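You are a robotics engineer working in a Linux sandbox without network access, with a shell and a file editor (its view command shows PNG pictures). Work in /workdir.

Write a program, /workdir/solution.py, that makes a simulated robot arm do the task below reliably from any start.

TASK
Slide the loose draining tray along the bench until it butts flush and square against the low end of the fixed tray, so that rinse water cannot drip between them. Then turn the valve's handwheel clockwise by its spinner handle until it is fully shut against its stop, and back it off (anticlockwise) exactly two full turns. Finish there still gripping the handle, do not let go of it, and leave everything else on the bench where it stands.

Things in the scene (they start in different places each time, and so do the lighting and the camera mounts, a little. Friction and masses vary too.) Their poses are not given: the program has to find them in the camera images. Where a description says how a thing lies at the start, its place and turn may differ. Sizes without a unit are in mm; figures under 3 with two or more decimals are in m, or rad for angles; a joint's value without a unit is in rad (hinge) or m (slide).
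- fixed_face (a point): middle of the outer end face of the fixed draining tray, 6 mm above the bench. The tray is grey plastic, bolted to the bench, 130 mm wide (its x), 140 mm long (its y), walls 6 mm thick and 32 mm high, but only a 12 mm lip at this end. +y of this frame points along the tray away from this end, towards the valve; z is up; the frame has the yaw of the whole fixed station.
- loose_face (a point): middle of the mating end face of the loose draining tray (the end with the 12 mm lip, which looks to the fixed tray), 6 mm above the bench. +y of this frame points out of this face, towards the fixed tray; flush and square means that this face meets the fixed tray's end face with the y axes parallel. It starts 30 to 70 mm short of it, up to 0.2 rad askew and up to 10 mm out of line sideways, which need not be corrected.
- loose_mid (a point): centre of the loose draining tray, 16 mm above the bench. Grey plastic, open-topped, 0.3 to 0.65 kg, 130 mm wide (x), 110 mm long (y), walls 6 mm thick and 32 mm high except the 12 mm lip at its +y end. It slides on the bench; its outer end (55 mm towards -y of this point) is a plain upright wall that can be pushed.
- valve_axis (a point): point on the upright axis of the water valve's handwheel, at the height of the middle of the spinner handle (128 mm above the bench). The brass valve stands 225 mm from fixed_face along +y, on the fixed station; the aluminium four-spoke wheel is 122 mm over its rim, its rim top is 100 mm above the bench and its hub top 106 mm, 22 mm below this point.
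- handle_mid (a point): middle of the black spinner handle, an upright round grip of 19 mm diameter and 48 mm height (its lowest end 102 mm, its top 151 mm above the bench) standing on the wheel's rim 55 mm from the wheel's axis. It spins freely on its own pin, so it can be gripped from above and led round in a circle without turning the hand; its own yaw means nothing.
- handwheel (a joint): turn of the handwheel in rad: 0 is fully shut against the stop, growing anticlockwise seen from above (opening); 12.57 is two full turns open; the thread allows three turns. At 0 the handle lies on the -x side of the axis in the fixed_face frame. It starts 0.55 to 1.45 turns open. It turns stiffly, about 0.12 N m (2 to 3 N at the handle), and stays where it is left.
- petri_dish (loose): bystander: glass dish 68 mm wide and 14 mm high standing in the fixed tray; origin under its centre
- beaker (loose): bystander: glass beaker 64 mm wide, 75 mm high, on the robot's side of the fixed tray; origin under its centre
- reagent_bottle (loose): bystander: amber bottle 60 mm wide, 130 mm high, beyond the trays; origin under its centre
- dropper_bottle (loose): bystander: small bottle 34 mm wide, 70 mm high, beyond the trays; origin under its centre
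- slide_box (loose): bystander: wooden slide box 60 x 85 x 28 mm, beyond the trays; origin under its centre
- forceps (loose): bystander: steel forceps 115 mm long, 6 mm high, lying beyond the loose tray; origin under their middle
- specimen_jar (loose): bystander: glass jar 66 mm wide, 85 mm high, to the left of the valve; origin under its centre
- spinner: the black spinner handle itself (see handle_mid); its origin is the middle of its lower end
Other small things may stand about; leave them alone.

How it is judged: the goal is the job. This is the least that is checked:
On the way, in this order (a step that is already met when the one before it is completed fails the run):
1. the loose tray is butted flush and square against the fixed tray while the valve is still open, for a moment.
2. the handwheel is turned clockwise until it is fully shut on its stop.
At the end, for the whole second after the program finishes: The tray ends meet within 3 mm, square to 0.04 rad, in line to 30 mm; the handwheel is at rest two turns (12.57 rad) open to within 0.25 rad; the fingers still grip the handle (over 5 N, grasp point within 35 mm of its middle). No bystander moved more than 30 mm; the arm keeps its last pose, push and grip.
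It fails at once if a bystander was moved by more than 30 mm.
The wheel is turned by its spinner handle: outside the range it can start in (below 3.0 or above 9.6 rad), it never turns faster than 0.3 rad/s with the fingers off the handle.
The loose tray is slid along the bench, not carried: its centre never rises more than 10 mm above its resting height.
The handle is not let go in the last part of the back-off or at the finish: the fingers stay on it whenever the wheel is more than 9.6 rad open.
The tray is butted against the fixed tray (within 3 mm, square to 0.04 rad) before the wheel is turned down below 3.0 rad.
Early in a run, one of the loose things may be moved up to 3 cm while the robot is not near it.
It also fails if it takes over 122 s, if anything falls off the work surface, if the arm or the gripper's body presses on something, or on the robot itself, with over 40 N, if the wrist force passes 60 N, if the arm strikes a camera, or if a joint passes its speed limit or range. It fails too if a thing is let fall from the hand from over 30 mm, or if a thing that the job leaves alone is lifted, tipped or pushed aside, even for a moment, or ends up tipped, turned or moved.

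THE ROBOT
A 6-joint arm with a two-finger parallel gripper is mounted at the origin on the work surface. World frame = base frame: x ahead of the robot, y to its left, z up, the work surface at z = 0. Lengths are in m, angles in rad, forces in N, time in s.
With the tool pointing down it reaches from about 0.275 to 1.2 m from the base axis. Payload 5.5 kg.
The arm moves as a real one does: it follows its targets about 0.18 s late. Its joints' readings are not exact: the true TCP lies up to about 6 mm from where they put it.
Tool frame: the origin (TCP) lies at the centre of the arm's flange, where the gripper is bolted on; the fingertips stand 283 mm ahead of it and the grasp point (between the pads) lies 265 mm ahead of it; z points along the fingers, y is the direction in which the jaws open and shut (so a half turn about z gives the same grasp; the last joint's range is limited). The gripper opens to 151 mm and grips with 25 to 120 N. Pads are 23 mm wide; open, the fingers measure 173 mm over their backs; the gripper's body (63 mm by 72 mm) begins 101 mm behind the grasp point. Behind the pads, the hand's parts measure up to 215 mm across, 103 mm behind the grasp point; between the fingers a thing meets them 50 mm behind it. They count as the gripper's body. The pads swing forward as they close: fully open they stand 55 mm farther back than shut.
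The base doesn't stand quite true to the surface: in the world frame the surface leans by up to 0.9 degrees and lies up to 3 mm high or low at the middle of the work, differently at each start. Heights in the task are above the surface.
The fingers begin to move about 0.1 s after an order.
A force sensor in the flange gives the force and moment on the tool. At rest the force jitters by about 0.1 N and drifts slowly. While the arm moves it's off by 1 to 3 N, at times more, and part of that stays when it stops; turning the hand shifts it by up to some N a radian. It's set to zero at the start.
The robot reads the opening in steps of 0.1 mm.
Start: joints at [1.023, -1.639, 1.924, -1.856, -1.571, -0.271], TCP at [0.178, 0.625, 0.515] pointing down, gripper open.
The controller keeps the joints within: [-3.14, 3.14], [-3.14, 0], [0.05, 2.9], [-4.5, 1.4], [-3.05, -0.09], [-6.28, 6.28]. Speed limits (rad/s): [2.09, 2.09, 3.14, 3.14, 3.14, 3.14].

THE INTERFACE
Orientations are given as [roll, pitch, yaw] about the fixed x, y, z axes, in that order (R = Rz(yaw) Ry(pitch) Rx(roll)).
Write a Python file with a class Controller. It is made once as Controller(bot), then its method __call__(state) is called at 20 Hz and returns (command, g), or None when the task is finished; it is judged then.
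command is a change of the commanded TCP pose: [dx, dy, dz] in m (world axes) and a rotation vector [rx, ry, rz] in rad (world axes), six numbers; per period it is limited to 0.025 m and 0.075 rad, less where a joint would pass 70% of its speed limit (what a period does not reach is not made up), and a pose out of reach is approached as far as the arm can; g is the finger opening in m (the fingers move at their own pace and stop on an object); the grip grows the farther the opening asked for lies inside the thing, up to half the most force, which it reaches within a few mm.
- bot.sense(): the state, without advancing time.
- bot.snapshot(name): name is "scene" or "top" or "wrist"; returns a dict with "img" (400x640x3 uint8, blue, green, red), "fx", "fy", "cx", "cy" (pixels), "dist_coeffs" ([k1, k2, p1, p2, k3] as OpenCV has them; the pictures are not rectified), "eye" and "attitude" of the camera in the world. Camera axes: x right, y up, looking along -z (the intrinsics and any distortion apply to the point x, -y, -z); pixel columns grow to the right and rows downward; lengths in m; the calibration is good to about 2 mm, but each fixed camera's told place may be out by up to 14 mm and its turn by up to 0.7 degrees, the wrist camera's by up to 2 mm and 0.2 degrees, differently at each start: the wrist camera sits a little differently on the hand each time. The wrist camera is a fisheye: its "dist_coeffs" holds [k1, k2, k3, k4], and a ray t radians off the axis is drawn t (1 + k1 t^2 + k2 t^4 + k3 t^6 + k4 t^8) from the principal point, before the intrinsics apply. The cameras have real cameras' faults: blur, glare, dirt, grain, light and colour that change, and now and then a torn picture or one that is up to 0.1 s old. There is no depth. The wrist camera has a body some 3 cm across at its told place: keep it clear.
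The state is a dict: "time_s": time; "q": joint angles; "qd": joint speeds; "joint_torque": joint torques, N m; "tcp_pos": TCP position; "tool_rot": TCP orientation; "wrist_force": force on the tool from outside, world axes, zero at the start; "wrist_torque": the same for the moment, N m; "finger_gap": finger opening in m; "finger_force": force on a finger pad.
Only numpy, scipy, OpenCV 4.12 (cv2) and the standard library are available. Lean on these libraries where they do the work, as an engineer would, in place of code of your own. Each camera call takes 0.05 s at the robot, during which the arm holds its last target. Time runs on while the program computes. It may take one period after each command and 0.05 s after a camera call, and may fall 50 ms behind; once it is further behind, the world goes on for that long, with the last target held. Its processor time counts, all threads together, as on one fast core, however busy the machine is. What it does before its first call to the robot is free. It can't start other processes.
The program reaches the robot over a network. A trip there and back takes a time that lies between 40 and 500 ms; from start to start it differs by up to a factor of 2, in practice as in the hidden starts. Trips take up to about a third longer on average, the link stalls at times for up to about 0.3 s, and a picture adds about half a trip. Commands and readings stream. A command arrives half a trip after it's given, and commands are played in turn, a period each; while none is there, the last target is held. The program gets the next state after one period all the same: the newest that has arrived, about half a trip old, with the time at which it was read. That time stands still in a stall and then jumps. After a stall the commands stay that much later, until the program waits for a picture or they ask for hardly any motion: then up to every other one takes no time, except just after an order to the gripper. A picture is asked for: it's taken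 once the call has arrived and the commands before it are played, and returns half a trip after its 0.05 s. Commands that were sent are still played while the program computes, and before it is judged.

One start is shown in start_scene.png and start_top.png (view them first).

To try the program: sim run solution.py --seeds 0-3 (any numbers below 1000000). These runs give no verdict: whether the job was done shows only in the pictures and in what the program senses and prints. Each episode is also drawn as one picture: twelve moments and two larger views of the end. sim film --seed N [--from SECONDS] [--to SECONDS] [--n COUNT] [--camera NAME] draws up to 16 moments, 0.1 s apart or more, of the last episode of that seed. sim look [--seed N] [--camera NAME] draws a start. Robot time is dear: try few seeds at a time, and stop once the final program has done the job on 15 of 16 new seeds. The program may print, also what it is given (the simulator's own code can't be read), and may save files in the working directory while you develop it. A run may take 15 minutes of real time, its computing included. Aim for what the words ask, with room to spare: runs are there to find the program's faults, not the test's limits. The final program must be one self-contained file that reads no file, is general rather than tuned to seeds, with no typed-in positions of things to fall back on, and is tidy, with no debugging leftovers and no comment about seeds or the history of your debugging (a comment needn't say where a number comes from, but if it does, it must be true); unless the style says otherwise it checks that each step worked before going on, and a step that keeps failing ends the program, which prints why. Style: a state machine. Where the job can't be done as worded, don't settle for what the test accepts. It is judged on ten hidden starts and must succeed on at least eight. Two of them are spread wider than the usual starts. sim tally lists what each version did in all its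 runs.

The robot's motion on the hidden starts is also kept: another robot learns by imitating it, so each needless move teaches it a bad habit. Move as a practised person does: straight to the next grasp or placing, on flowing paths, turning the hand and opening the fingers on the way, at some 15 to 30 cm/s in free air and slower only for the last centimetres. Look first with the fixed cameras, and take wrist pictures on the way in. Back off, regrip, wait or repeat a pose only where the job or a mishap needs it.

View /workdir/start_scene.png

View /workdir/start_top.png

```bash
cd /workdir; ls -la; sim --help; sim run --help; sim look --help; sim film --help; nproc; python3 -V
```

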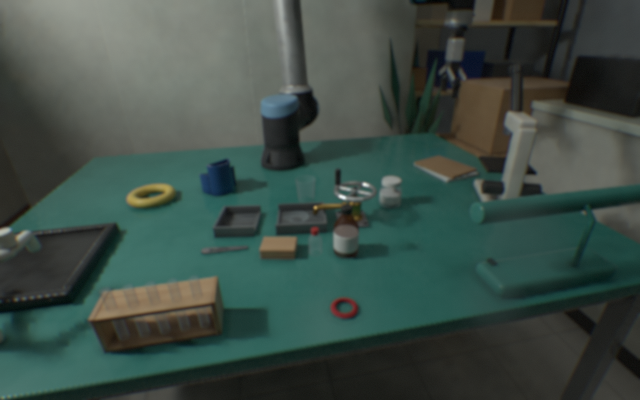

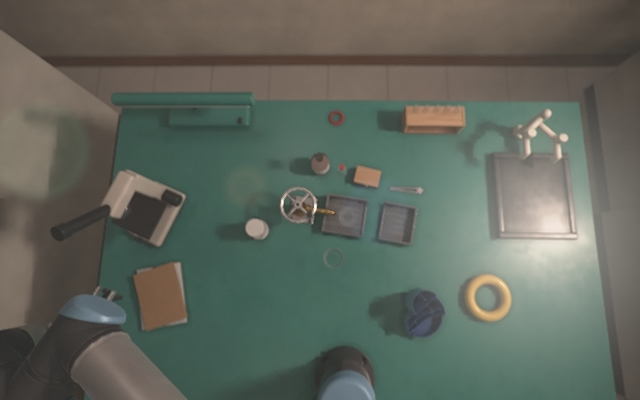

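```text
total 536
drwxr-xr-x  3 agent agent   4096 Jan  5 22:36 .
drwxr-xr-x 23 root  root    4096 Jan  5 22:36 ..
drwxr-xr-x  2 agent agent   4096 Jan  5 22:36 pics
-rw-r--r--  1 agent agent 272701 Jan  1  1970 start_scene.png
-rw-r--r--  1 agent agent 260932 Jan  1  1970 start_top.png
usage: sim [-h] {run,look,film,tally} ...

positional arguments:
  {run,look,film,tally}

options:
  -h, --help            show this help message and exit
usage: sim run [-h] [--seeds SEEDS] [--film] program

positional arguments:
  program

options:
  -h, --help     show this help message and exit
  --seeds SEEDS
  --film
usage: sim look [-h] [--seed SEED] [--camera CAMERA]

options:
  -h, --help       show this help message and exit
  --seed SEED
  --camera CAMERA
usage: sim film [-h] [--seed SEED] [--from START] [--to STOP] [--n N]
                [--camera CAMERA]

options:
  -h, --help       show this help message and exit
  --seed SEED
  --from START
  --to STOP
  --n N
  --camera CAMERA
4
Python 3.13.15
```

```bash
cd /workdir; ls pics; for s in 0 1 2 3 4 5; do sim look --seed $s --camera top; done; sim look --seed 0 --camera wrist; sim look --seed 1 --camera scene; ls pics; sim tally
```

```text
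picture: /workdir/pics/look_1.png
picture: /workdir/pics/look_2.png
picture: /workdir/pics/look_3.png
picture: /workdir/pics/look_4.png
picture: /workdir/pics/look_5.png
picture: /workdir/pics/look_6.png
picture: /workdir/pics/look_7.png
picture: /workdir/pics/look_8.png
look_1.png
look_2.png
look_3.png
look_4.png
look_5.png
look_6.png
look_7.png
look_8.png
no runs yet
```

```bash
cd /workdir; python3 -c "
import cv2,numpy as np
I=[cv2.imread(f'pics/look_{i}.png') for i in range(1,9)]
print([i.shape for i in I])
cv2.imwrite('m.png',np.vstack([np.hstack(I[i:i+2]) for i in range(0,8,2)]))"; python3 -c "import matplotlib; print('mpl')"
```

View /workdir/m.png

```text
[(400, 640, 3), (400, 640, 3), (400, 640, 3), (400, 640, 3), (400, 640, 3), (400, 640, 3), (400, 640, 3), (400, 640, 3)]
Traceback (most recent call last):
  File "<string>", line 1, in <module>
    import matplotlib; print('mpl')
    ^^^^^^^^^^^^^^^^^
ModuleNotFoundError: No module named 'matplotlib'
```

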